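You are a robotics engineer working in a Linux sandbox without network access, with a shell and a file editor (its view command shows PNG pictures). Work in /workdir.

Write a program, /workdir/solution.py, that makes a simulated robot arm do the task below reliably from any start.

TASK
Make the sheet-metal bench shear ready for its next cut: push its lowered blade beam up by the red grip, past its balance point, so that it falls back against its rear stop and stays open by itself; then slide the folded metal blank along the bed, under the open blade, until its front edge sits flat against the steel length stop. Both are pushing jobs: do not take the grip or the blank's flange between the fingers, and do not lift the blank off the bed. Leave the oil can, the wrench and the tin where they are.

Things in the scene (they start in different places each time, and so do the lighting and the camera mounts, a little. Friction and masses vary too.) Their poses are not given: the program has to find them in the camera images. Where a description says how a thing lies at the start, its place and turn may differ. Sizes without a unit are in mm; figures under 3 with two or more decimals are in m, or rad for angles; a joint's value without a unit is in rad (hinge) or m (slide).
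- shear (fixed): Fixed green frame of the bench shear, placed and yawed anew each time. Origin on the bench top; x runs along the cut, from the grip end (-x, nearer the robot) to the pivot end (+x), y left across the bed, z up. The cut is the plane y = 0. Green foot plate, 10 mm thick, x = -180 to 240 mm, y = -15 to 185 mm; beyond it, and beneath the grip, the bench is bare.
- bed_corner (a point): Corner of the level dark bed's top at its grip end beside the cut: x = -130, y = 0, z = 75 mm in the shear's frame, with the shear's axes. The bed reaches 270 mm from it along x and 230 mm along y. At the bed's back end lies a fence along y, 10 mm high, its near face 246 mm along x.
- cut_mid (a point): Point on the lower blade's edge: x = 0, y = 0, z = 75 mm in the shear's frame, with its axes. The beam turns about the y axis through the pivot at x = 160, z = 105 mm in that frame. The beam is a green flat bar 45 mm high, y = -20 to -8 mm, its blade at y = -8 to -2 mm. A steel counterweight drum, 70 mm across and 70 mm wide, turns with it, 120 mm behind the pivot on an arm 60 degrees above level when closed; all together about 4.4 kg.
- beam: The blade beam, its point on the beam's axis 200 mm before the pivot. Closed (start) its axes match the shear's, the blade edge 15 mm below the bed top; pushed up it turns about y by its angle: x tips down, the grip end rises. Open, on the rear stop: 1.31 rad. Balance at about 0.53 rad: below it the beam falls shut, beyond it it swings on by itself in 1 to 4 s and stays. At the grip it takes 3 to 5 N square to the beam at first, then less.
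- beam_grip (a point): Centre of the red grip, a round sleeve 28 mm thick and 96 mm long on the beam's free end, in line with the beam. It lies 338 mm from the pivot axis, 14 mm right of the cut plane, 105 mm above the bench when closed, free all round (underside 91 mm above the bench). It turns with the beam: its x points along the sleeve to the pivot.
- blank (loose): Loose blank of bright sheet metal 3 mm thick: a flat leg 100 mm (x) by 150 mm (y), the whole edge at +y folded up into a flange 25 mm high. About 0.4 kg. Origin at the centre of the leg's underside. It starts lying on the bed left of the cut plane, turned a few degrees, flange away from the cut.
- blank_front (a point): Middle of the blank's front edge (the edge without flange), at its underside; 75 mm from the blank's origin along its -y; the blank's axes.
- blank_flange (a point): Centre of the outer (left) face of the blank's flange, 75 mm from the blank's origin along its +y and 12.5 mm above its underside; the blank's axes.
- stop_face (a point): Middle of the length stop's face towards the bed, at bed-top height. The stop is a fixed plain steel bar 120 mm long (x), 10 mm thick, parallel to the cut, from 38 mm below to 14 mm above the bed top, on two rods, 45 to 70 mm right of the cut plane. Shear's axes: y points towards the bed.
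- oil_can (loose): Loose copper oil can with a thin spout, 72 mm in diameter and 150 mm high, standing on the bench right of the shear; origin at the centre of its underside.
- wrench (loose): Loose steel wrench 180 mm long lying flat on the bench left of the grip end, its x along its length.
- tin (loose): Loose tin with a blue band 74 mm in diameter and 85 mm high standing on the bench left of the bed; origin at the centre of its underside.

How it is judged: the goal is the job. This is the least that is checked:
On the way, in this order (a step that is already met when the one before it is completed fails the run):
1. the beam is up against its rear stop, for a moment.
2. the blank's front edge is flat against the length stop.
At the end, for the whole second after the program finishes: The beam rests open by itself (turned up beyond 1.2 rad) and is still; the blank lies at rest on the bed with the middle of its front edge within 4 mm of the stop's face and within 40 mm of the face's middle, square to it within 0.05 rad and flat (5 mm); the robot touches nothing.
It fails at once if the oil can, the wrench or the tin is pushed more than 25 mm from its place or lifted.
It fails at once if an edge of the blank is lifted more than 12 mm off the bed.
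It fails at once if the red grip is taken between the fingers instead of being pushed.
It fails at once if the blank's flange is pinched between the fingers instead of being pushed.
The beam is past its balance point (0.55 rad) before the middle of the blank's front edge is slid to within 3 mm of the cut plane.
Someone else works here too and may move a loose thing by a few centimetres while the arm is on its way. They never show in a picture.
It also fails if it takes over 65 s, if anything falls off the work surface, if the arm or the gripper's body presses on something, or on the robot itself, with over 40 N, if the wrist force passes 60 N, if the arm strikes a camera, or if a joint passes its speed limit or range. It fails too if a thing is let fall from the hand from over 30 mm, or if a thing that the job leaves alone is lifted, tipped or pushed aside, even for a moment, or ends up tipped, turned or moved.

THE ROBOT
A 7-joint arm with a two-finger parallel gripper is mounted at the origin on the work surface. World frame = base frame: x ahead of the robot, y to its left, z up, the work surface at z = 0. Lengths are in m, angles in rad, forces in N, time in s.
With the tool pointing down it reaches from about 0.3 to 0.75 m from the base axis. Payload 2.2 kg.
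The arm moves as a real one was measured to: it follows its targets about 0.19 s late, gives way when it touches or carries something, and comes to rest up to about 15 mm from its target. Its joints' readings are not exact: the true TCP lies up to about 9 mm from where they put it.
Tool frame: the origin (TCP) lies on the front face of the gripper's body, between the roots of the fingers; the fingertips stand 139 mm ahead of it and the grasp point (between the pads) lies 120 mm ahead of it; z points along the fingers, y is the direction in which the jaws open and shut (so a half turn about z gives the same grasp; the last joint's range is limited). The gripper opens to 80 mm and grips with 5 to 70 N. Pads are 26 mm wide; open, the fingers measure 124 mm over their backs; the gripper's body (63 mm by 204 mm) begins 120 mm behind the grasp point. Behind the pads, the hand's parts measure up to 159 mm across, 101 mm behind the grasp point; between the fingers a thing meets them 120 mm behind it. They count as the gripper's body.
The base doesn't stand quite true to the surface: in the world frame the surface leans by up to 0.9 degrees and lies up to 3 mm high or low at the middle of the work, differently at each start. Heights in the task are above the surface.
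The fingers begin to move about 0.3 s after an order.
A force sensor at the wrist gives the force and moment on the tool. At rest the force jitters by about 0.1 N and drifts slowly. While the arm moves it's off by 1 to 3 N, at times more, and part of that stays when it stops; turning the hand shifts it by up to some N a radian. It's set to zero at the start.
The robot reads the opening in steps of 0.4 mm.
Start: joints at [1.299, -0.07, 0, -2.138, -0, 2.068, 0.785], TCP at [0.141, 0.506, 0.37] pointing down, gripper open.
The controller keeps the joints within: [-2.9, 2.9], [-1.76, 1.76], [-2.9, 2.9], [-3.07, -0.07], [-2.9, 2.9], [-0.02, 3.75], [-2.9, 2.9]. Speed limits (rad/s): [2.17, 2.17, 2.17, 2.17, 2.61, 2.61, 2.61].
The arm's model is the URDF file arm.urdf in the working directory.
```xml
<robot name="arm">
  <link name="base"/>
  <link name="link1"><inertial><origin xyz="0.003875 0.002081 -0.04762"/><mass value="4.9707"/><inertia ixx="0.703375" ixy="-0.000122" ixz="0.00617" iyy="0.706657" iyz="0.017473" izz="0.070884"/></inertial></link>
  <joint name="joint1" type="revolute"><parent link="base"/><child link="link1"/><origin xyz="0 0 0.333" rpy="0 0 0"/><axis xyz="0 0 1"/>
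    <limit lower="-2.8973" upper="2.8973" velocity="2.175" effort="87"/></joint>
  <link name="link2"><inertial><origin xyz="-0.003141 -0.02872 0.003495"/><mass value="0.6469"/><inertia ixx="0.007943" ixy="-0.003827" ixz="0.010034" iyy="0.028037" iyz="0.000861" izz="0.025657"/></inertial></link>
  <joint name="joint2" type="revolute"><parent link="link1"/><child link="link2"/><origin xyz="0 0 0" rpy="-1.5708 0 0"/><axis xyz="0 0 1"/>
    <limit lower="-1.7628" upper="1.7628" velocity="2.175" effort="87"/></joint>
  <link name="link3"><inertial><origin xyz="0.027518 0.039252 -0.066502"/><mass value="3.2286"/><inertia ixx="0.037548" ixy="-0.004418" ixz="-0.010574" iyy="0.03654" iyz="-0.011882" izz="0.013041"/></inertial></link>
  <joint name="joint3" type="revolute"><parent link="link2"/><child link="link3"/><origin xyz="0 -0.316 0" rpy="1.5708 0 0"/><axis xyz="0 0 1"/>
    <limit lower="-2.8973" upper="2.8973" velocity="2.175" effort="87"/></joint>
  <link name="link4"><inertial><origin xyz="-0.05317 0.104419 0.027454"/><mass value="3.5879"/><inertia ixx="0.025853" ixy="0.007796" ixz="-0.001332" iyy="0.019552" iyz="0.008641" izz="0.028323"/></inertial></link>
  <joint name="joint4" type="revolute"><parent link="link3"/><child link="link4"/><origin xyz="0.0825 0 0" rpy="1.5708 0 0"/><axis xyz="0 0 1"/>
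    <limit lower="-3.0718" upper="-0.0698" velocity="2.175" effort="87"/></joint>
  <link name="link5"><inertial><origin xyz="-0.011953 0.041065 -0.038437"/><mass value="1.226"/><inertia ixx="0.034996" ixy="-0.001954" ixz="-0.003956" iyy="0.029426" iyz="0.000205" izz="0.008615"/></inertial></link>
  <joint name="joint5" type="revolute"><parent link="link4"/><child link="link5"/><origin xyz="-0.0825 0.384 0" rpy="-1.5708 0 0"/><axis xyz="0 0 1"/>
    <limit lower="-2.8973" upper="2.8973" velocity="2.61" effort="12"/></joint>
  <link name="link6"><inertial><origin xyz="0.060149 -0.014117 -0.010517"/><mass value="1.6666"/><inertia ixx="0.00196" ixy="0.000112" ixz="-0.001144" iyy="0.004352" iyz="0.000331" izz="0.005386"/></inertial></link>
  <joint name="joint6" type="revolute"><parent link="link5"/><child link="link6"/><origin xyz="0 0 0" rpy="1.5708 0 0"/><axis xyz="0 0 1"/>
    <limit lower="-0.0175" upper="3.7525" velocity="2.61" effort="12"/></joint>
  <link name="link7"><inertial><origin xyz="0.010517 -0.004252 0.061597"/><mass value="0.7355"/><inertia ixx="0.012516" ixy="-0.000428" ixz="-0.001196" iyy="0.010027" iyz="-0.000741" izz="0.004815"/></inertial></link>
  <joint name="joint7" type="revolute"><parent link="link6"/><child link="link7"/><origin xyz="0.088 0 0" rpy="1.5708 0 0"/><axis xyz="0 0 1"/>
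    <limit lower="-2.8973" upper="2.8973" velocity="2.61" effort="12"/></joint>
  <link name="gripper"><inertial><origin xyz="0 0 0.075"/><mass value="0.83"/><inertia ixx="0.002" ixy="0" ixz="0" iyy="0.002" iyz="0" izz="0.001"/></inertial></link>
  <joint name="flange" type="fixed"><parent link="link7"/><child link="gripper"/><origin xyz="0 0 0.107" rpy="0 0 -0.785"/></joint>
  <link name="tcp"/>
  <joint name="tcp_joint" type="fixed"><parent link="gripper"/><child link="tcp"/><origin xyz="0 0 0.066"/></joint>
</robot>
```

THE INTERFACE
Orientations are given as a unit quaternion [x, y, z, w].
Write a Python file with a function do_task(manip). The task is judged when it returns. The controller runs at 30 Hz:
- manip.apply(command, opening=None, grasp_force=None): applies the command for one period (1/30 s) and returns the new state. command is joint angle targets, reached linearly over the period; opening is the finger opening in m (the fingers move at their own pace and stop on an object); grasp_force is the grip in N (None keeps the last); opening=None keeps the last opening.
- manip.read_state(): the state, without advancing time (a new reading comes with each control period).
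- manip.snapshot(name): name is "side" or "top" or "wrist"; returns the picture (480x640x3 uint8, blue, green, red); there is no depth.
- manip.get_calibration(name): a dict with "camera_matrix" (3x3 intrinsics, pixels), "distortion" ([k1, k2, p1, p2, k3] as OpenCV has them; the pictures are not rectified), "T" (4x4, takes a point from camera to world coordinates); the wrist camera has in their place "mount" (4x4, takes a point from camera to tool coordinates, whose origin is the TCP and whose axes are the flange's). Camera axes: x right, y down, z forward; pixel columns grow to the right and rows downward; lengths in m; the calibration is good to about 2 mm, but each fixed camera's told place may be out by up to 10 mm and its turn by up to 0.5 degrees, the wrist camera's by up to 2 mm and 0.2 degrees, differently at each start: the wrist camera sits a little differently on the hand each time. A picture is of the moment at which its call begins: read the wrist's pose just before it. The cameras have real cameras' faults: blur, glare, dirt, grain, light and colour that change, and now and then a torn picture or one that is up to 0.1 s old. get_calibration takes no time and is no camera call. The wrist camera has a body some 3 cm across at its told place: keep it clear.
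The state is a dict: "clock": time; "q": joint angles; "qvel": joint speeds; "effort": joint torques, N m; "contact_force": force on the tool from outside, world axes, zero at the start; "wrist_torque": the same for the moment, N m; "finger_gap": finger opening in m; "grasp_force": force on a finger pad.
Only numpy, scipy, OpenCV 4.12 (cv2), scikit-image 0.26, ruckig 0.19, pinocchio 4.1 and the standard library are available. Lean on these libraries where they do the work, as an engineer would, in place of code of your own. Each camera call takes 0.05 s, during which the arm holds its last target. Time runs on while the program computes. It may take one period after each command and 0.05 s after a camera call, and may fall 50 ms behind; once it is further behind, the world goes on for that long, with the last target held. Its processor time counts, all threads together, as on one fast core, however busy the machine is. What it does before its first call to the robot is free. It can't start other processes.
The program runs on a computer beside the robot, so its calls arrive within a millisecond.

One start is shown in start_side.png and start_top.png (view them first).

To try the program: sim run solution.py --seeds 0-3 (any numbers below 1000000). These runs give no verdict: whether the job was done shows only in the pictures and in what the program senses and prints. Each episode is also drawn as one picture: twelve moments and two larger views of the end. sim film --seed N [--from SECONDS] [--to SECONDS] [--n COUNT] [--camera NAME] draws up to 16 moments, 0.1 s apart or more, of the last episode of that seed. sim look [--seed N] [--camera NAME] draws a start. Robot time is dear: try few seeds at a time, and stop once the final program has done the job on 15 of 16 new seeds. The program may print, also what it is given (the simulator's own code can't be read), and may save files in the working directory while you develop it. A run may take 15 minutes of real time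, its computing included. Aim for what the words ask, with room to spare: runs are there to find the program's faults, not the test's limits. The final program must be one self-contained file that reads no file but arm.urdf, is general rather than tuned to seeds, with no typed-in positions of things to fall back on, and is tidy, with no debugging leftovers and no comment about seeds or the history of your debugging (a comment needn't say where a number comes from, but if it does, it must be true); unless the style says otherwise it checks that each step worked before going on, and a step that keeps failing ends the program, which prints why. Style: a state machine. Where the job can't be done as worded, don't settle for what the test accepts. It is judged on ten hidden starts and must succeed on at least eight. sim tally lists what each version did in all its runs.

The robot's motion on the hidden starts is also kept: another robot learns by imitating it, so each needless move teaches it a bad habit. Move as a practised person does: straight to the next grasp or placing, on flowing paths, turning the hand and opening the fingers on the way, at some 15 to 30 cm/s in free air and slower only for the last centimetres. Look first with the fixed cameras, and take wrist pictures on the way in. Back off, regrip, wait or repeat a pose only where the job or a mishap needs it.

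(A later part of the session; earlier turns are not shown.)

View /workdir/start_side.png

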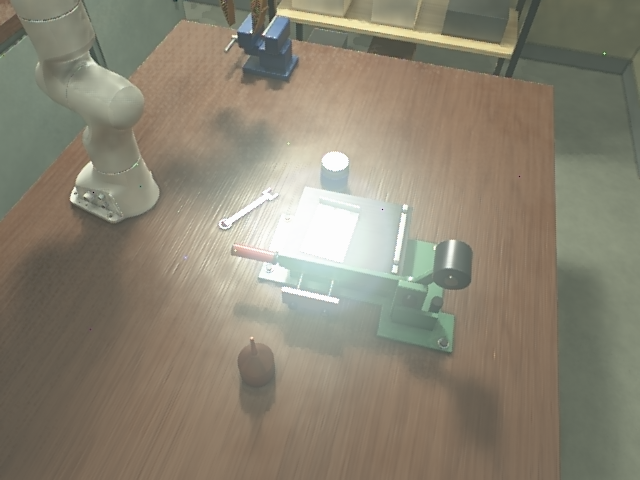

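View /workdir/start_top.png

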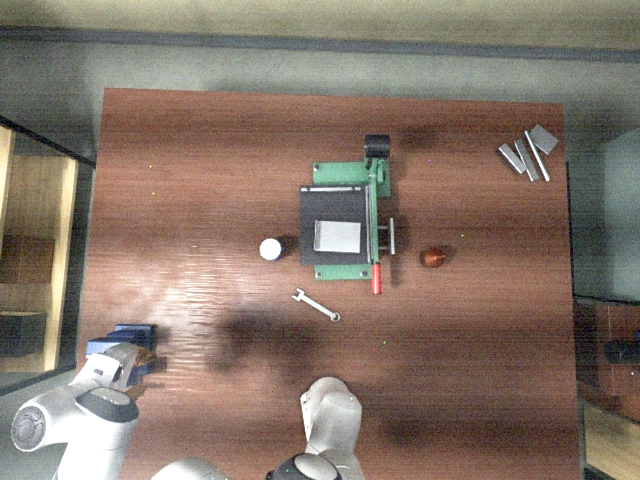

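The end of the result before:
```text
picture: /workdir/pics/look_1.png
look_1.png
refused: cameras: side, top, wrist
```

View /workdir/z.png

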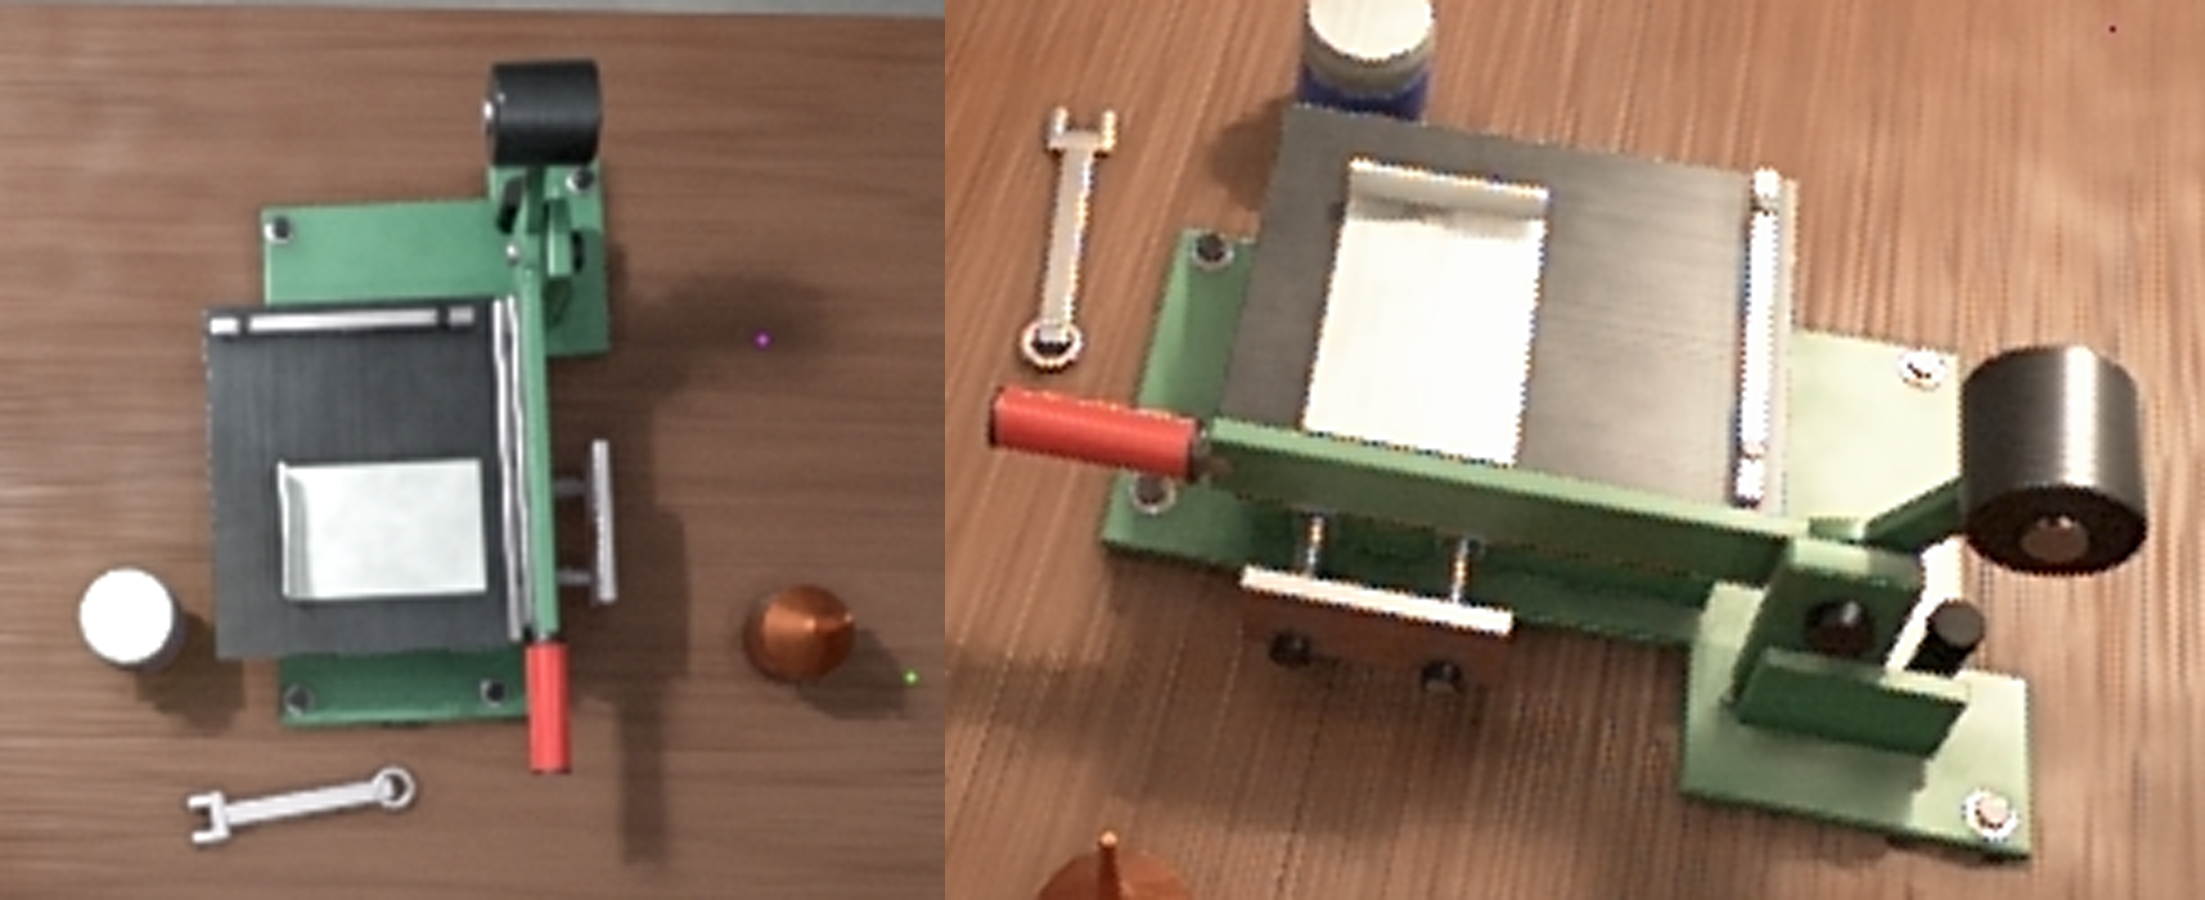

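```bash
cd /workdir; cat > kin.py <<'E'
import numpy as np, pinocchio as pin
from scipy.spatial.transform import Rotation as Ro
M=pin.buildModelFromUrdf('arm.urdf');Dd=M.createData();F=M.getFrameId('tcp')
def fk(q):
    pin.framesForwardKinematics(M,Dd,q);return Dd.oMf[F].homogeneous.copy()
def ik(T,q,n=200):
    q=q.copy();lo,hi=M.lowerPositionLimit,M.upperPositionLimit
    for i in range(n):
        C=fk(q);e=np.r_[T[:3,3]-C[:3,3],pin.log3(T[:3,:3]@C[:3,:3].T)]
        J=pin.computeFrameJacobian(M,Dd,q,F,pin.LOCAL_WORLD_ALIGNED)
        Jp=J.T@np.linalg.inv(J@J.T+1e-5*np.eye(6))
        u=(q-(lo+hi)/2)/((hi-lo)/2); g=-u**5*0.3; g[2]-=0.03*q[2]
        d=Jp@e+(np.eye(7)-Jp@J)@g
        q+=d*min(1,0.2/np.abs(d).max())
    return q,np.linalg.norm(e)
q0=np.array([1.299,-.07,0,-2.138,0,2.068,.785])
np.set_printoptions(precision=2,suppress=True)
if __name__=='__main__':
  for x,y,yaw in[(.52,-.05,.26),(.52,-.15,-.26),(.65,-.05,-.26),(.65,-.15,.26),(.52,-.03,-.26)]:
    print(x,y,yaw);q=np.array([0,0,0,-2.2,0,2.2,2.3])
    S=Ro.from_euler('z',yaw).as_matrix()
    for p,t in[((-.19,-.045,.05),.9),((-.1,-.045,.32),.9),((-.04,.22,.087),.15),((-.04,.1,.087),.15)]:
        R=S@Ro.from_euler('x',-t).as_matrix()@np.array([[0,-1,0],[-1,0,0],[0,0,-1.]])
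        T=np.eye(4);T[:3,:3]=R;T[:3,3]=S@p+[x,y,0]-R[:,2]*.139
        q,e=ik(T,q);print('  ',q,round(e,4),R[:,2])
E
python kin.py
```

```bash
cd /workdir; cat > coarse.py <<'E'
import pickle,glob,cv2,numpy as np,time
D=[pickle.load(open(glob.glob('data/g%d_*'%i)[0],'rb')) for i in range(12)]
def proj(P,K,T):
    c=(P-T[:3,3])@T[:3,:3];return c[...,:2]/c[...,2:]*[K[0,0],K[1,1]]+K[:2,2]
def green(im):
    f=cv2.GaussianBlur(im.astype(np.float32),(0,0),1);return (f[...,1]-f[...,2])/(f[...,1]+f[...,2]+20)
res=.006
def tmpl(yaw):
    u=np.arange(-55,56)*res;X,Y=np.meshgrid(u,u,indexing='ij');c,s=np.cos(yaw),np.sin(yaw)
    x=c*X+s*Y;y=-s*X+c*Y+.07
    t=np.zeros(X.shape,np.float32)
    for (x0,x1,y0,y1,v) in[(-.18,.24,-.015,.185,1),(.1,.24,-.08,0,1),(-.13,.14,0,.23,.5),(-.226,-.13,-.028,0,-.7)]:
        t[(x>x0)&(x<x1)&(y>y0)&(y<y1)]=v
    return t
out=[];poses=[]
for d in D:
    t0=time.time();c=d['top_cal'];g=green(d['top'][0])
    xs=np.arange(0,1.15,res);ys=np.arange(-.7,.7,res);X,Y=np.meshgrid(xs,ys,indexing='ij')
    uv=proj(np.dstack([X,Y,X*0+.05]),c['camera_matrix'],c['T']).astype(np.float32)
    m=cv2.remap(g,uv,None,cv2.INTER_LINEAR);best=(-1,)
    for yaw in np.arange(-.7,.71,.05):
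        r=cv2.matchTemplate(m,tmpl(yaw),cv2.TM_CCOEFF_NORMED);i,j=np.unravel_index(r.argmax(),r.shape)
        best=max(best,(r.max(),xs[i+55]+.07*np.sin(yaw),ys[j+55]-.07*np.cos(yaw),yaw))
    print(np.round(best,3),time.time()-t0);poses.append(best[1:])
    _,x,y,yaw=best
    u,v=np.meshgrid(np.arange(.4,-.3,-.0015),np.arange(.35,-.35,-.0015));cs,s=np.cos(yaw),np.sin(yaw)
    P=np.dstack([x+cs*v-s*u,y+s*v+cs*u,u*0+.075])
    out.append(cv2.remap(d['top'][0],proj(P,c['camera_matrix'],c['T']).astype(np.float32),None,cv2.INTER_CUBIC))
pickle.dump(poses,open('poses.pkl','wb'))
cv2.imwrite('z.png',np.vstack([np.hstack(out[i*4:i*4+4]) for i in range(3)]))
E
python coarse.py
```

View /workdir/z.png

```text
0.52 -0.05 0.26
   [ 0.07 -0.02  0.07 -2.86 -1.45  2.24  3.54] 0.0 [ 0.2  -0.76 -0.62]
   [-1.03 -1.11  1.1  -2.62  0.14  2.31  1.93] 0.0 [ 0.2  -0.76 -0.62]
   [-1.11 -1.01  1.52 -2.44  1.02  2.04  1.81] 0.0 [ 0.04 -0.14 -0.99]
   [-1.36 -0.91  1.53 -2.47  0.98  2.15  1.57] 0.0 [ 0.04 -0.14 -0.99]
0.52 -0.15 -0.26
   [ 1.81  1.32 -1.27 -2.65  0.73  2.23  2.31] 0.0 [-0.2  -0.76 -0.62]
   [ 1.65  1.23 -1.88 -2.3   0.27  1.91  2.08] 0.0 [-0.2  -0.76 -0.62]
   [ 1.47  0.94 -1.42 -2.09  0.9   2.01  2.22] 0.0 [-0.04 -0.14 -0.99]
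   [ 1.39  0.86 -1.48 -2.25  0.87  2.11  2.  ] 0.0 [-0.04 -0.14 -0.99]
0.65 -0.05 -0.26
   [ 1.58  1.35 -1.3  -2.14  0.55  1.98  2.49] 0.0 [-0.2  -0.76 -0.62]
   [ 1.38  1.12 -1.64 -1.72  0.22  1.65  2.3 ] 0.0 [-0.2  -0.76 -0.62]
   [ 1.08  1.07 -1.17 -1.43  0.84  1.83  2.49] 0.0 [-0.04 -0.14 -0.99]
   [ 1.1   0.95 -1.21 -1.72  0.79  1.97  2.29] 0.0 [-0.04 -0.14 -0.99]
0.65 -0.15 0.26
   [-0.47  0.25  0.31 -2.48 -1.66  2.28  3.37] 0.0 [ 0.2  -0.76 -0.62]
   [-0.36 -0.1   0.3  -2.2  -1.03  2.14  2.62] 0.0 [ 0.2  -0.76 -0.62]
   [ 1.    0.31 -0.85 -2.2   0.13  2.42  2.17] 0.0 [ 0.04 -0.14 -0.99]
   [ 0.6   0.34 -0.67 -2.12  0.1   2.43  1.98] 0.0 [ 0.04 -0.14 -0.99]
0.52 -0.03 -0.26
   [ 2.    1.35 -1.32 -2.49  0.68  1.93  2.49] 0.0 [-0.2  -0.76 -0.62]
   [ 1.79  1.25 -1.85 -2.16  0.26  1.66  2.22] 0.0 [-0.2  -0.76 -0.62]
   [ 1.57  1.03 -1.41 -1.95  0.95  1.89  2.41] 0.0 [-0.04 -0.14 -0.99]
   [ 1.59  0.96 -1.49 -2.19  0.93  2.    2.2 ] 0.0 [-0.04 -0.14 -0.99]
```

```text
[ 0.835  0.658  0.017 -0.2  ] 0.11345148086547852
[ 0.849  0.669 -0.128  0.05 ] 0.10261154174804688
[ 0.847  0.572 -0.199 -0.15 ] 0.08034992218017578
[0.855 0.584 0.143 0.2  ] 0.07939743995666504
[ 0.854  0.688 -0.061 -0.2  ] 0.0849454402923584
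[ 0.866  0.617 -0.056 -0.1  ] 0.07912063598632812
[ 0.801  0.683 -0.002 -0.1  ] 0.09082221984863281
[ 0.853  0.684 -0.194  0.   ] 0.0888669490814209
[0.839 0.688 0.005 0.15 ] 0.0883474349975586
[ 0.826  0.638 -0.211  0.2  ] 0.10001492500305176
[ 0.844  0.659 -0.17  -0.1  ] 0.08724689483642578
[ 0.81   0.664 -0.133 -0.2  ] 0.09156036376953125
```

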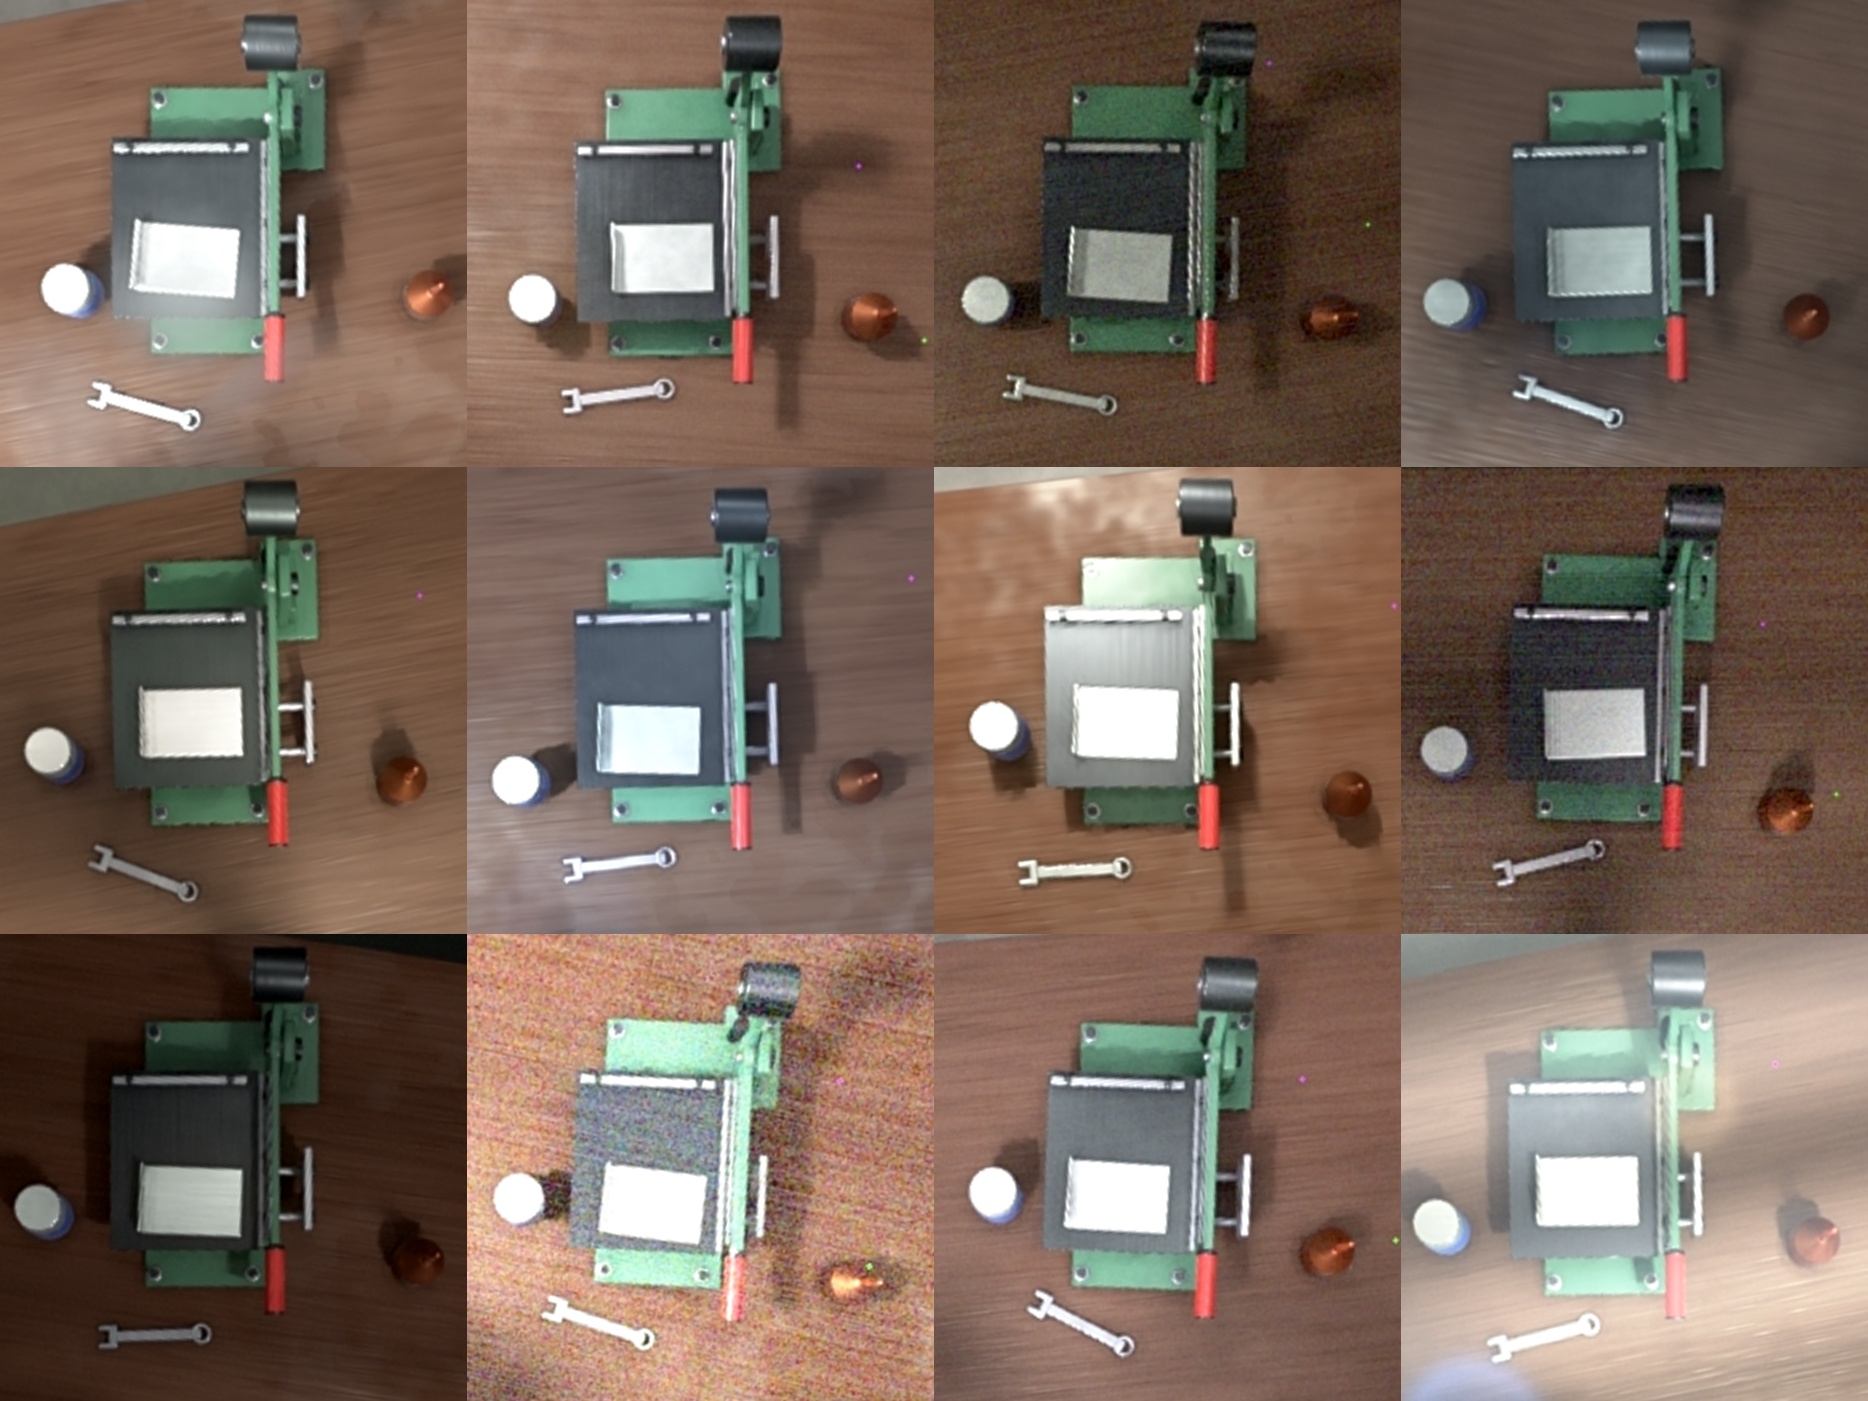

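```bash
cd /workdir; cat > logger.py <<'E'

import pickle as _pk, os as _os, time as _tm
class _Log:
    def __init__(s,m): s.m=m;s.steps=[];s.pics=[];s.cal={n:m.get_calibration(n) for n in('top','side','wrist')}
    def apply(s,c,opening=None,grasp_force=None):
        r=s.m.apply(c,opening,grasp_force);s.steps.append((np.array(c),r));return r
    def read_state(s): return s.m.read_state()
    def get_calibration(s,n): return s.cal[n]
    def snapshot(s,n):
        st=s.m.read_state();im=s.m.snapshot(n);s.pics.append((n,st,im));return im
_do=do_task
def do_task(m):
    L=_Log(m)
    try: _do(L)
    finally:
        _os.makedirs('logs',exist_ok=True)
        f='logs/%d.pkl'%(int(L.cal['top']['T'][0][3]*1e6)%100000)
        _pk.dump(dict(cal=L.cal,steps=L.steps,pics=L.pics,dbg=globals().get('DBG')),open(f,'wb'));print(f)
E
cat > proto.py <<'E'
import numpy as np, cv2, pinocchio as pin
from scipy.spatial.transform import Rotation as Ro
from scipy.interpolate import CubicSpline
M=pin.buildModelFromUrdf('arm.urdf');Dd=M.createData();F=M.getFrameId('tcp')
def fk(q):
    pin.framesForwardKinematics(M,Dd,q);return Dd.oMf[F].homogeneous.copy()
def ik(T,q):
    q=q.copy()
    for i in range(3):
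        C=fk(q);e=np.r_[T[:3,3]-C[:3,3],pin.log3(T[:3,:3]@C[:3,:3].T)]
        J=pin.computeFrameJacobian(M,Dd,q,F,pin.LOCAL_WORLD_ALIGNED)
        Jp=J.T@np.linalg.inv(J@J.T+1e-5*np.eye(6));g=np.zeros(7);g[2]=-.03*q[2]
        q+=Jp@e+(np.eye(7)-Jp@J)@g
    return q
def proj(P,K,T):
    c=(P-T[:3,3])@T[:3,:3];return c[...,:2]/c[...,2:]*[K[0,0],K[1,1]]+K[:2,2]
def green(im):
    f=cv2.GaussianBlur(im.astype(np.float32),(0,0),1);return (f[...,1]-f[...,2])/(f[...,1]+f[...,2]+20)
res=.006
def tmpl(yaw):
    u=np.arange(-55,56)*res;X,Y=np.meshgrid(u,u,indexing='ij');c,s=np.cos(yaw),np.sin(yaw)
    x=c*X+s*Y;y=-s*X+c*Y+.07
    t=np.zeros(X.shape,np.float32)
    for (x0,x1,y0,y1,v) in[(-.18,.24,-.015,.185,1),(.1,.24,-.08,0,1),(-.13,.14,0,.23,.5),(-.226,-.13,-.028,0,-.7)]:
        t[(x>x0)&(x<x1)&(y>y0)&(y<y1)]=v
    return t
DBG=[]
def do_task(m):
    c=m.get_calibration('top');g=green(m.snapshot('top'));m.snapshot('side')
    xs=np.arange(0,1.15,res);ys=np.arange(-.7,.7,res);X,Y=np.meshgrid(xs,ys,indexing='ij')
    uv=proj(np.dstack([X,Y,X*0+.05]),c['camera_matrix'],c['T']).astype(np.float32)
    mm=cv2.remap(g,uv,None,cv2.INTER_LINEAR);best=(-1,)
    for yaw in np.arange(-.5,.51,.025):
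        r=cv2.matchTemplate(mm,tmpl(yaw),cv2.TM_CCOEFF_NORMED);i,j=np.unravel_index(r.argmax(),r.shape)
        best=max(best,(r.max(),xs[i+55]+.07*np.sin(yaw),ys[j+55]-.07*np.cos(yaw),yaw))
    _,x,y,yaw=best;print(best);S=Ro.from_euler('z',yaw).as_matrix();o=np.array([x,y,0])
    st=m.read_state();q=st['q'].copy();T0=fk(q)
    p0=S.T@(T0[:3,3]+.139*T0[:3,2]-o);y0=np.arctan2(T0[1,0],T0[0,0])-yaw-np.pi/2
    t=.87;d=np.array([0,-np.sin(t),-np.cos(t)]);n=np.array([0,-np.cos(t),np.sin(t)])
    def G(a): return np.array([.16-.36*np.cos(a),-.014,.105+.36*np.sin(a)])-n*.027+d*.04
    W=[(0,p0,y0,0),(1.7,(p0+G(0))/2*[1,1,0]+[0,0,.21],y0/2,.4),(3.2,G(0)-n*.02-d*.08,0,t),(4.0,G(0)-n*.018-d*.005,0,t),(4.6,G(0.02),0,t),(5.3,G(.25),0,t),(5.9,G(.55),0,t),(6.6,G(.8),0,t),(7.6,[-.06,.1,.27],0,.5),(8.7,[-.04,.21,.16],0,.1),(9.7,[-.04,.22,.115],0,.1)]
    sp=CubicSpline([w[0] for w in W],[np.r_[w[1],w[2],w[3]] for w in W],bc_type='clamped')
    t0=st['clock'];k=0;last=0
    while True:
        tt=m.read_state()['clock']-t0+1/30
        if tt>11.5:break
        v=sp(min(tt,9.7));R=S@Ro.from_euler('ZX',[v[3],-v[4]]).as_matrix()@np.array([[0,1,0],[1,0,0],[0,0,-1.]])
        T=np.eye(4);T[:3,:3]=R;T[:3,3]=S@v[:3]+o-.139*R[:,2];q=ik(T,q)
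        m.apply(q,0 if tt<6.9 else .07)
        if tt-last>.4:
            last=tt;m.snapshot('wrist')
            if tt>6.5: k+=1;m.apply(q);m.snapshot(['side','top'][k%2])
    DBG.append(best)
E
cat proto.py logger.py > dev.py; sim run dev.py --seeds 1,3 ; ls pics
```

```text
seed 1: ran (12.88 s)
  peaks (forces smoothed over 0.04 s; joint_speed as a share of its limit): {'wrist_N': 5.06, 'joint_speed': 0.22}
  printed:
    (np.float32(0.85598886), np.float64(0.5839068531556544), np.float64(0.14339533955111394), np.float64(0.20000000000000062))
    logs/15678.pkl
seed 3: ran (12.93 s, 0.05 s of it while the program computed)
  peaks (forces smoothed over 0.04 s; joint_speed as a share of its limit): {'wrist_N': 6.2, 'joint_speed': 0.27}
  printed:
    (np.float32(0.8599014), np.float64(0.6712450795090921), np.float64(-0.1278032172678539), np.float64(0.07500000000000051))
    logs/9077.pkl
seed 1 drawn, picture: /workdir/pics/film_14_1.png
seed 3 drawn, picture: /workdir/pics/film_14_3.png
2 run
film_14_1.png
film_14_3.png
look_1.png
```

View /workdir/pics/film_14_1.png

```bash
cd /workdir; cat > an.py <<'E'
import pickle,sys,numpy as np,cv2
from kin import fk
np.set_printoptions(precision=1,suppress=True,linewidth=200)
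L=pickle.load(open(sys.argv[1],'rb'))
tip=lambda q:(lambda T:T[:3,3]+.139*T[:3,2])(fk(q))*1000
t=np.array([s['clock'] for c,s in L['steps']]);C=np.array([c for c,s in L['steps']])
for c,s in L['steps'][::int(sys.argv[2])]:
    cl=np.array([np.interp(s['clock']-.19,t,C[:,j]) for j in range(7)])
    print('%.2f'%s['clock'],tip(s['q']),'err',tip(s['q'])-tip(cl),'dq',(s['q']-cl)*1000,'F',s['contact_force'],'%.3f'%s['finger_gap'])
P=[cv2.putText(im.copy(),'%.1f'%s['clock'],(5,30),0,1,(0,255,255),2) for n,s,im in L['pics'] if n=='wrist']
P=[P[int(i)] for i in np.linspace(0,len(P)-1,20)]
cv2.imwrite('z.png',cv2.resize(np.vstack([np.hstack(P[i*4:i*4+4]) for i in range(5)]),None,fx=.75,fy=.75,interpolation=cv2.INTER_AREA))
E
python an.py logs/15678.pkl 7
```

View /workdir/z.png

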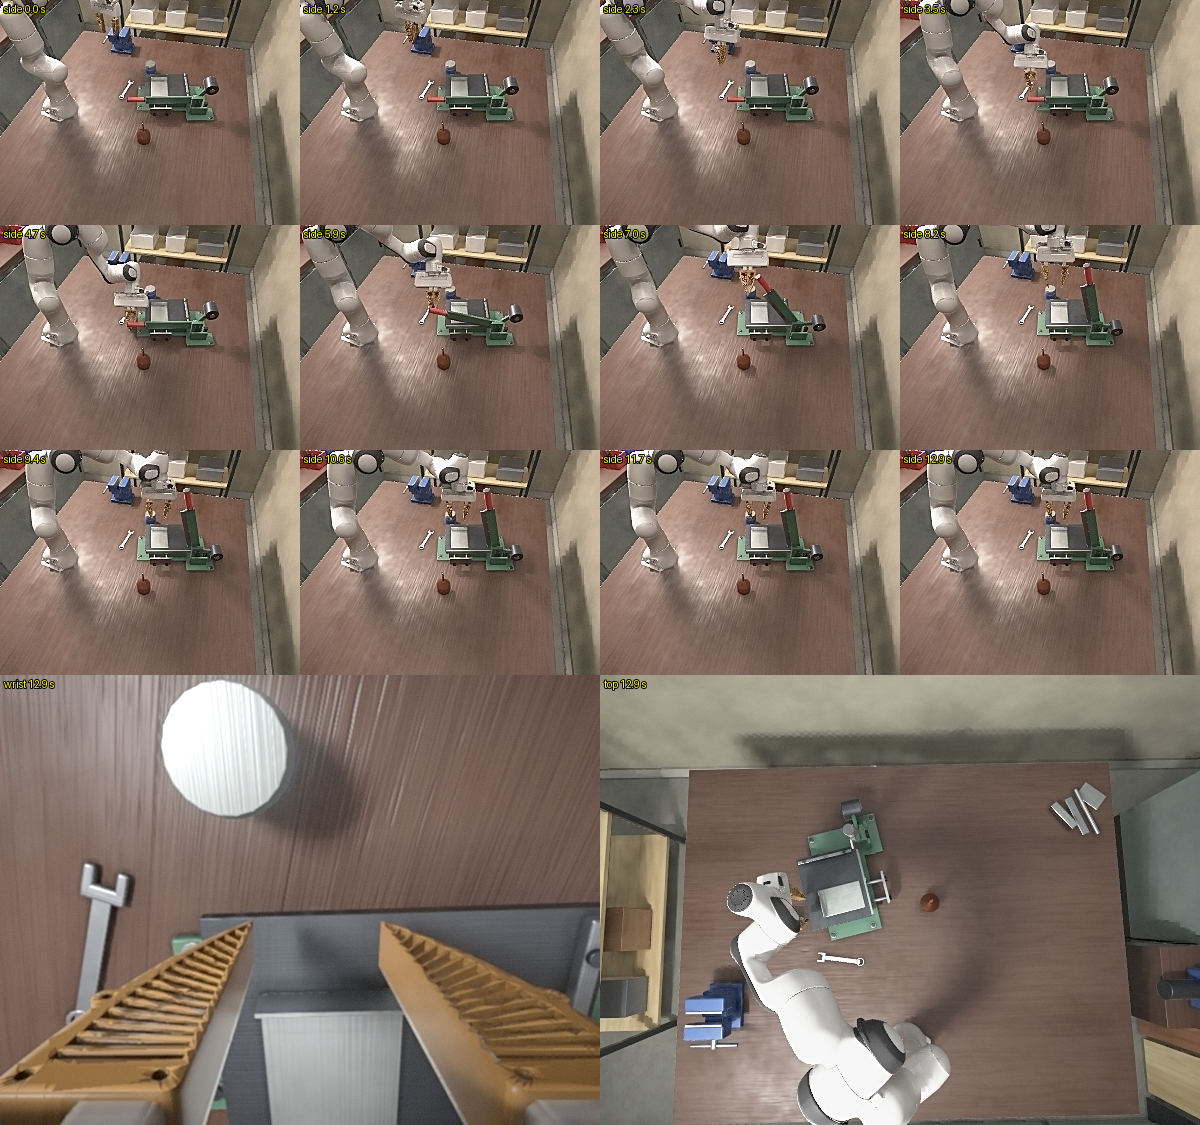

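```text
0.13 [140.6 504.7 229.8] err [-0.1  0.1 -0. ] dq [ 0.1  3.2  0.1  4.4  0.  -4.6  0.3] F [-0.   0.  -0.1] 0.080
0.37 [140.4 503.4 228.4] err [-0.7 -0.4 -1.4] dq [ 0.6  4.1  0.5  2.1  0.1 -3.5  1.9] F [-0.2  0.1 -0. ] 0.080
0.65 [147.2 495.3 224.3] err [-1.9  6.8 -6. ] dq [ 4.6 22.1  1.9  9.2  2.1 13.8 18.7] F [-0.1  1.1 -0.7] 0.060
0.88 [161.3 471.7 223.3] err [-0.9  7.8 -7.3] dq [ 2.6 30.4  0.4 15.7  8.2 11.1 15.2] F [-0.6  0.5 -0.1] 0.037
1.17 [183.8 432.1 224. ] err [-0.5  8.2 -5.7] dq [ 2.2 27.8  0.6 15.7  9.4 11.1 17.3] F [-1.6 -0.3 -1.4] 0.008
1.45 [211.9 384.5 221. ] err [ 0.9  6.8 -5.5] dq [ 1.2 24.1 -1.3 11.8  8.5 12.5 16.8] F [ 2.3  0.7 -0.6] 0.000
1.68 [235.5 345.  216.2] err [ 0.6  6.4 -5.2] dq [ 1.6 19.7 -0.4  8.1  7.6 14.3 18.4] F [-0.2  0.9  0.2] 0.000
1.97 [262.9 299.5 209.2] err [-1.6  5.2 -1.8] dq [ 3.2 -3.1 -2.  -5.8 10.9 18.4 20.6] F [-0.   2.3  1.2] 0.000
2.25 [291.5 260.6 193.3] err [-1.4  3.4 -2.3] dq [  6.5 -10.3  -7.9 -13.3   8.9  22.6  19.5] F [ 2.3  1.4 -0.5] 0.000
2.48 [312.6 235.4 176.9] err [-1.8  3.4 -2.7] dq [ 11.4 -10.7 -14.  -13.1  11.4  23.   19.6] F [ 1.3  1.4 -0.2] 0.000
2.77 [333.8 206.7 155.7] err [-4.   0.7 -1.5] dq [ 19.1  -9.7 -22.8  -9.5  16.8   9.7  18.1] F [-0.7  1.6  1.3] 0.000
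3.00 [350.1 185.8 138.4] err [-4.2 -1.4  1. ] dq [ 18.7  -7.9 -20.7  -4.4  15.3  -4.    9.7] F [-0.7  1.2  0.1] 0.000
3.28 [366.6 165.  114.1] err [-3.6 -0.6  1.5] dq [ 16.4  -5.3 -18.9   0.8  19.3  -5.6  -8.5] F [ 0.9  2.4 -0.3] 0.000
3.57 [377.5 143.1  89. ] err [-3.4 -0.4  0.6] dq [ 16.7   0.2 -18.7   4.4  21.5  -6.3 -12.3] F [-0.7  1.7 -1.1] 0.000
3.80 [383.2 125.2  70.9] err [-2.8  0.4  0.4] dq [ 13.5   2.9 -13.5   7.   20.   -7.4 -12. ] F [1.2 1.7 0.2] 0.000
4.08 [386.6 104.8  55. ] err [-2.4  0.7  0.7] dq [ 11.6   4.7 -10.3   9.9  21.1 -10.7 -13.4] F [0.3 1.9 0.1] 0.000
4.37 [388.8  88.4  46.9] err [-1.8 -0.4 -0.4] dq [ 14.3  10.4 -14.4  12.7  21.5 -11.  -14. ] F [0.8 1.3 1.1] 0.000
4.60 [390.9  81.4  46.6] err [-1.   0.  -4.1] dq [ 17.9  25.9 -17.9  21.4  21.9  -9.9  -8.4] F [0.7 1.5 0.3] 0.000
4.88 [393.7  81.1  54.4] err [  0.4   4.  -11. ] dq [ 19.3  37.8 -20.9  23.4  18.6  12.6  12.5] F [ 0.4  1.4 -0.1] 0.000
5.17 [398.6  82.2  78.7] err [  3.8   6.2 -12.4] dq [ 17.6  38.4 -20.2  20.7   4.7  25.   21.9] F [-1.4  3.  -3.6] 0.000
5.40 [400.3  84.1 100.6] err [  2.1   7.  -19.2] dq [ 18.5  45.6 -17.8   8.2  -5.6  42.   34.3] F [-1.9  2.5 -5. ] 0.000
5.68 [407.   86.  143.8] err [ -1.6   5.3 -18.9] dq [ 21.3  30.8 -17.8 -10.1  -3.8  41.8  38. ] F [-2.9  3.9 -4.4] 0.000
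5.92 [421.5  89.8 187.2] err [ -1.8   5.1 -14.8] dq [ 22.9  17.4 -17.1 -14.9  -1.8  33.7  34.5] F [-4.   4.8 -2.7] 0.000
6.20 [443.7  93.6 236.1] err [ -2.5   5.9 -12.2] dq [ 23.2   3.9 -14.6 -21.9   0.2  31.5  33.8] F [-3.1  5.6 -0. ] 0.000
6.48 [466.6  95.3 276.7] err [-4.7  7.6 -9.3] dq [ 18.7 -16.1 -11.7 -28.7  15.1  35.5  27.2] F [-0.1  2.2 -0.9] 0.000
6.72 [483.9  93.9 300.4] err [-6.   3.  -7.2] dq [  9.7 -27.  -10.3 -35.9  18.   34.1  22.6] F [-0.8 -0.3  1.3] 0.000
7.05 [503.3 106.4 313.1] err [-1.  -0.6 -5.5] dq [ 10.8 -20.7 -14.3 -35.5  -1.3  34.8  24. ] F [ 1.1  1.2 -0.6] 0.000
7.38 [508.4 143.9 309.8] err [-1.8 -7.2 -1. ] dq [ 10.4 -20.6 -11.  -37.9 -21.1  15.1  25.7] F [-0.3  1.8  0.7] 0.007
7.62 [503.4 180.9 292.5] err [-5.  -6.7 -2. ] dq [ 10.2 -18.9  -9.7 -34.6 -11.    7.   24. ] F [-0.7  0.9 -0.5] 0.029
7.95 [500.7 229.1 265. ] err [-4.2 -5.6 -1.1] dq [ 14.7 -13.5 -12.2 -24.6 -11.9   1.3  22. ] F [2.  2.1 1.8] 0.063
8.28 [500.6 270.9 233.2] err [-2.5 -6.  -1. ] dq [ 20.4  -1.1 -15.2  -7.7 -20.4 -12.4  24.5] F [-0.9 -0.8  1.8] 0.070
8.62 [502.5 310.1 195.5] err [-0.3 -6.3  0.6] dq [ 20.5   2.9 -17.6   5.2 -22.  -20.7  23.3] F [ 0.8  2.1 -1.6] 0.070
8.85 [502.8 328.5 174.3] err [-0.2 -5.3  2. ] dq [ 21.4  -0.  -18.8   6.2 -19.9 -20.7  23.1] F [ 0.8 -0.2  0.5] 0.070
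9.18 [502.8 341.1 147.4] err [ 0.  -6.   0.5] dq [ 18.4   1.6 -17.4   5.6 -20.4 -19.5  23.6] F [0.7 1.1 0.8] 0.070
9.52 [502.1 344.6 126.3] err [ 0.1 -7.1 -1.6] dq [  5.9   4.4  -7.7   5.  -19.1 -18.7  17.1] F [0.4 0.7 0.4] 0.070
9.85 [500.  346.  115.7] err [-1.  -5.3 -0.3] dq [ -5.1   2.1   1.1   5.5  -3.3 -19.8   0.6] F [0.4 0.6 0.1] 0.070
10.08 [499.5 346.5 114.6] err [-1.5 -4.6 -0.4] dq [ -6.4   2.5   3.2   5.7  -1.4 -19.5  -1.3] F [ 0.6  0.7 -0. ] 0.070
10.42 [499.4 346.7 114.6] err [-1.6 -4.4 -0.4] dq [ -8.6   2.5   5.9   5.7  -2.5 -19.6  -0.6] F [ 0.5  0.7 -0.1] 0.070
10.75 [499.2 346.9 114.6] err [-1.8 -4.2 -0.4] dq [-10.5   2.5   8.4   5.7  -3.5 -19.7   0.1] F [ 0.6  0.7 -0. ] 0.070
11.08 [499.1 347.  114.6] err [-1.9 -4.1 -0.4] dq [-11.8   2.5  10.    5.8  -4.2 -19.7   0.5] F [0.5 0.7 0.2] 0.070
11.32 [499.1 347.1 114.6] err [-1.9 -4.  -0.4] dq [-12.1   2.5  10.5   5.8  -4.4 -19.7   0.7] F [0.7 0.7 0. ] 0.070
```

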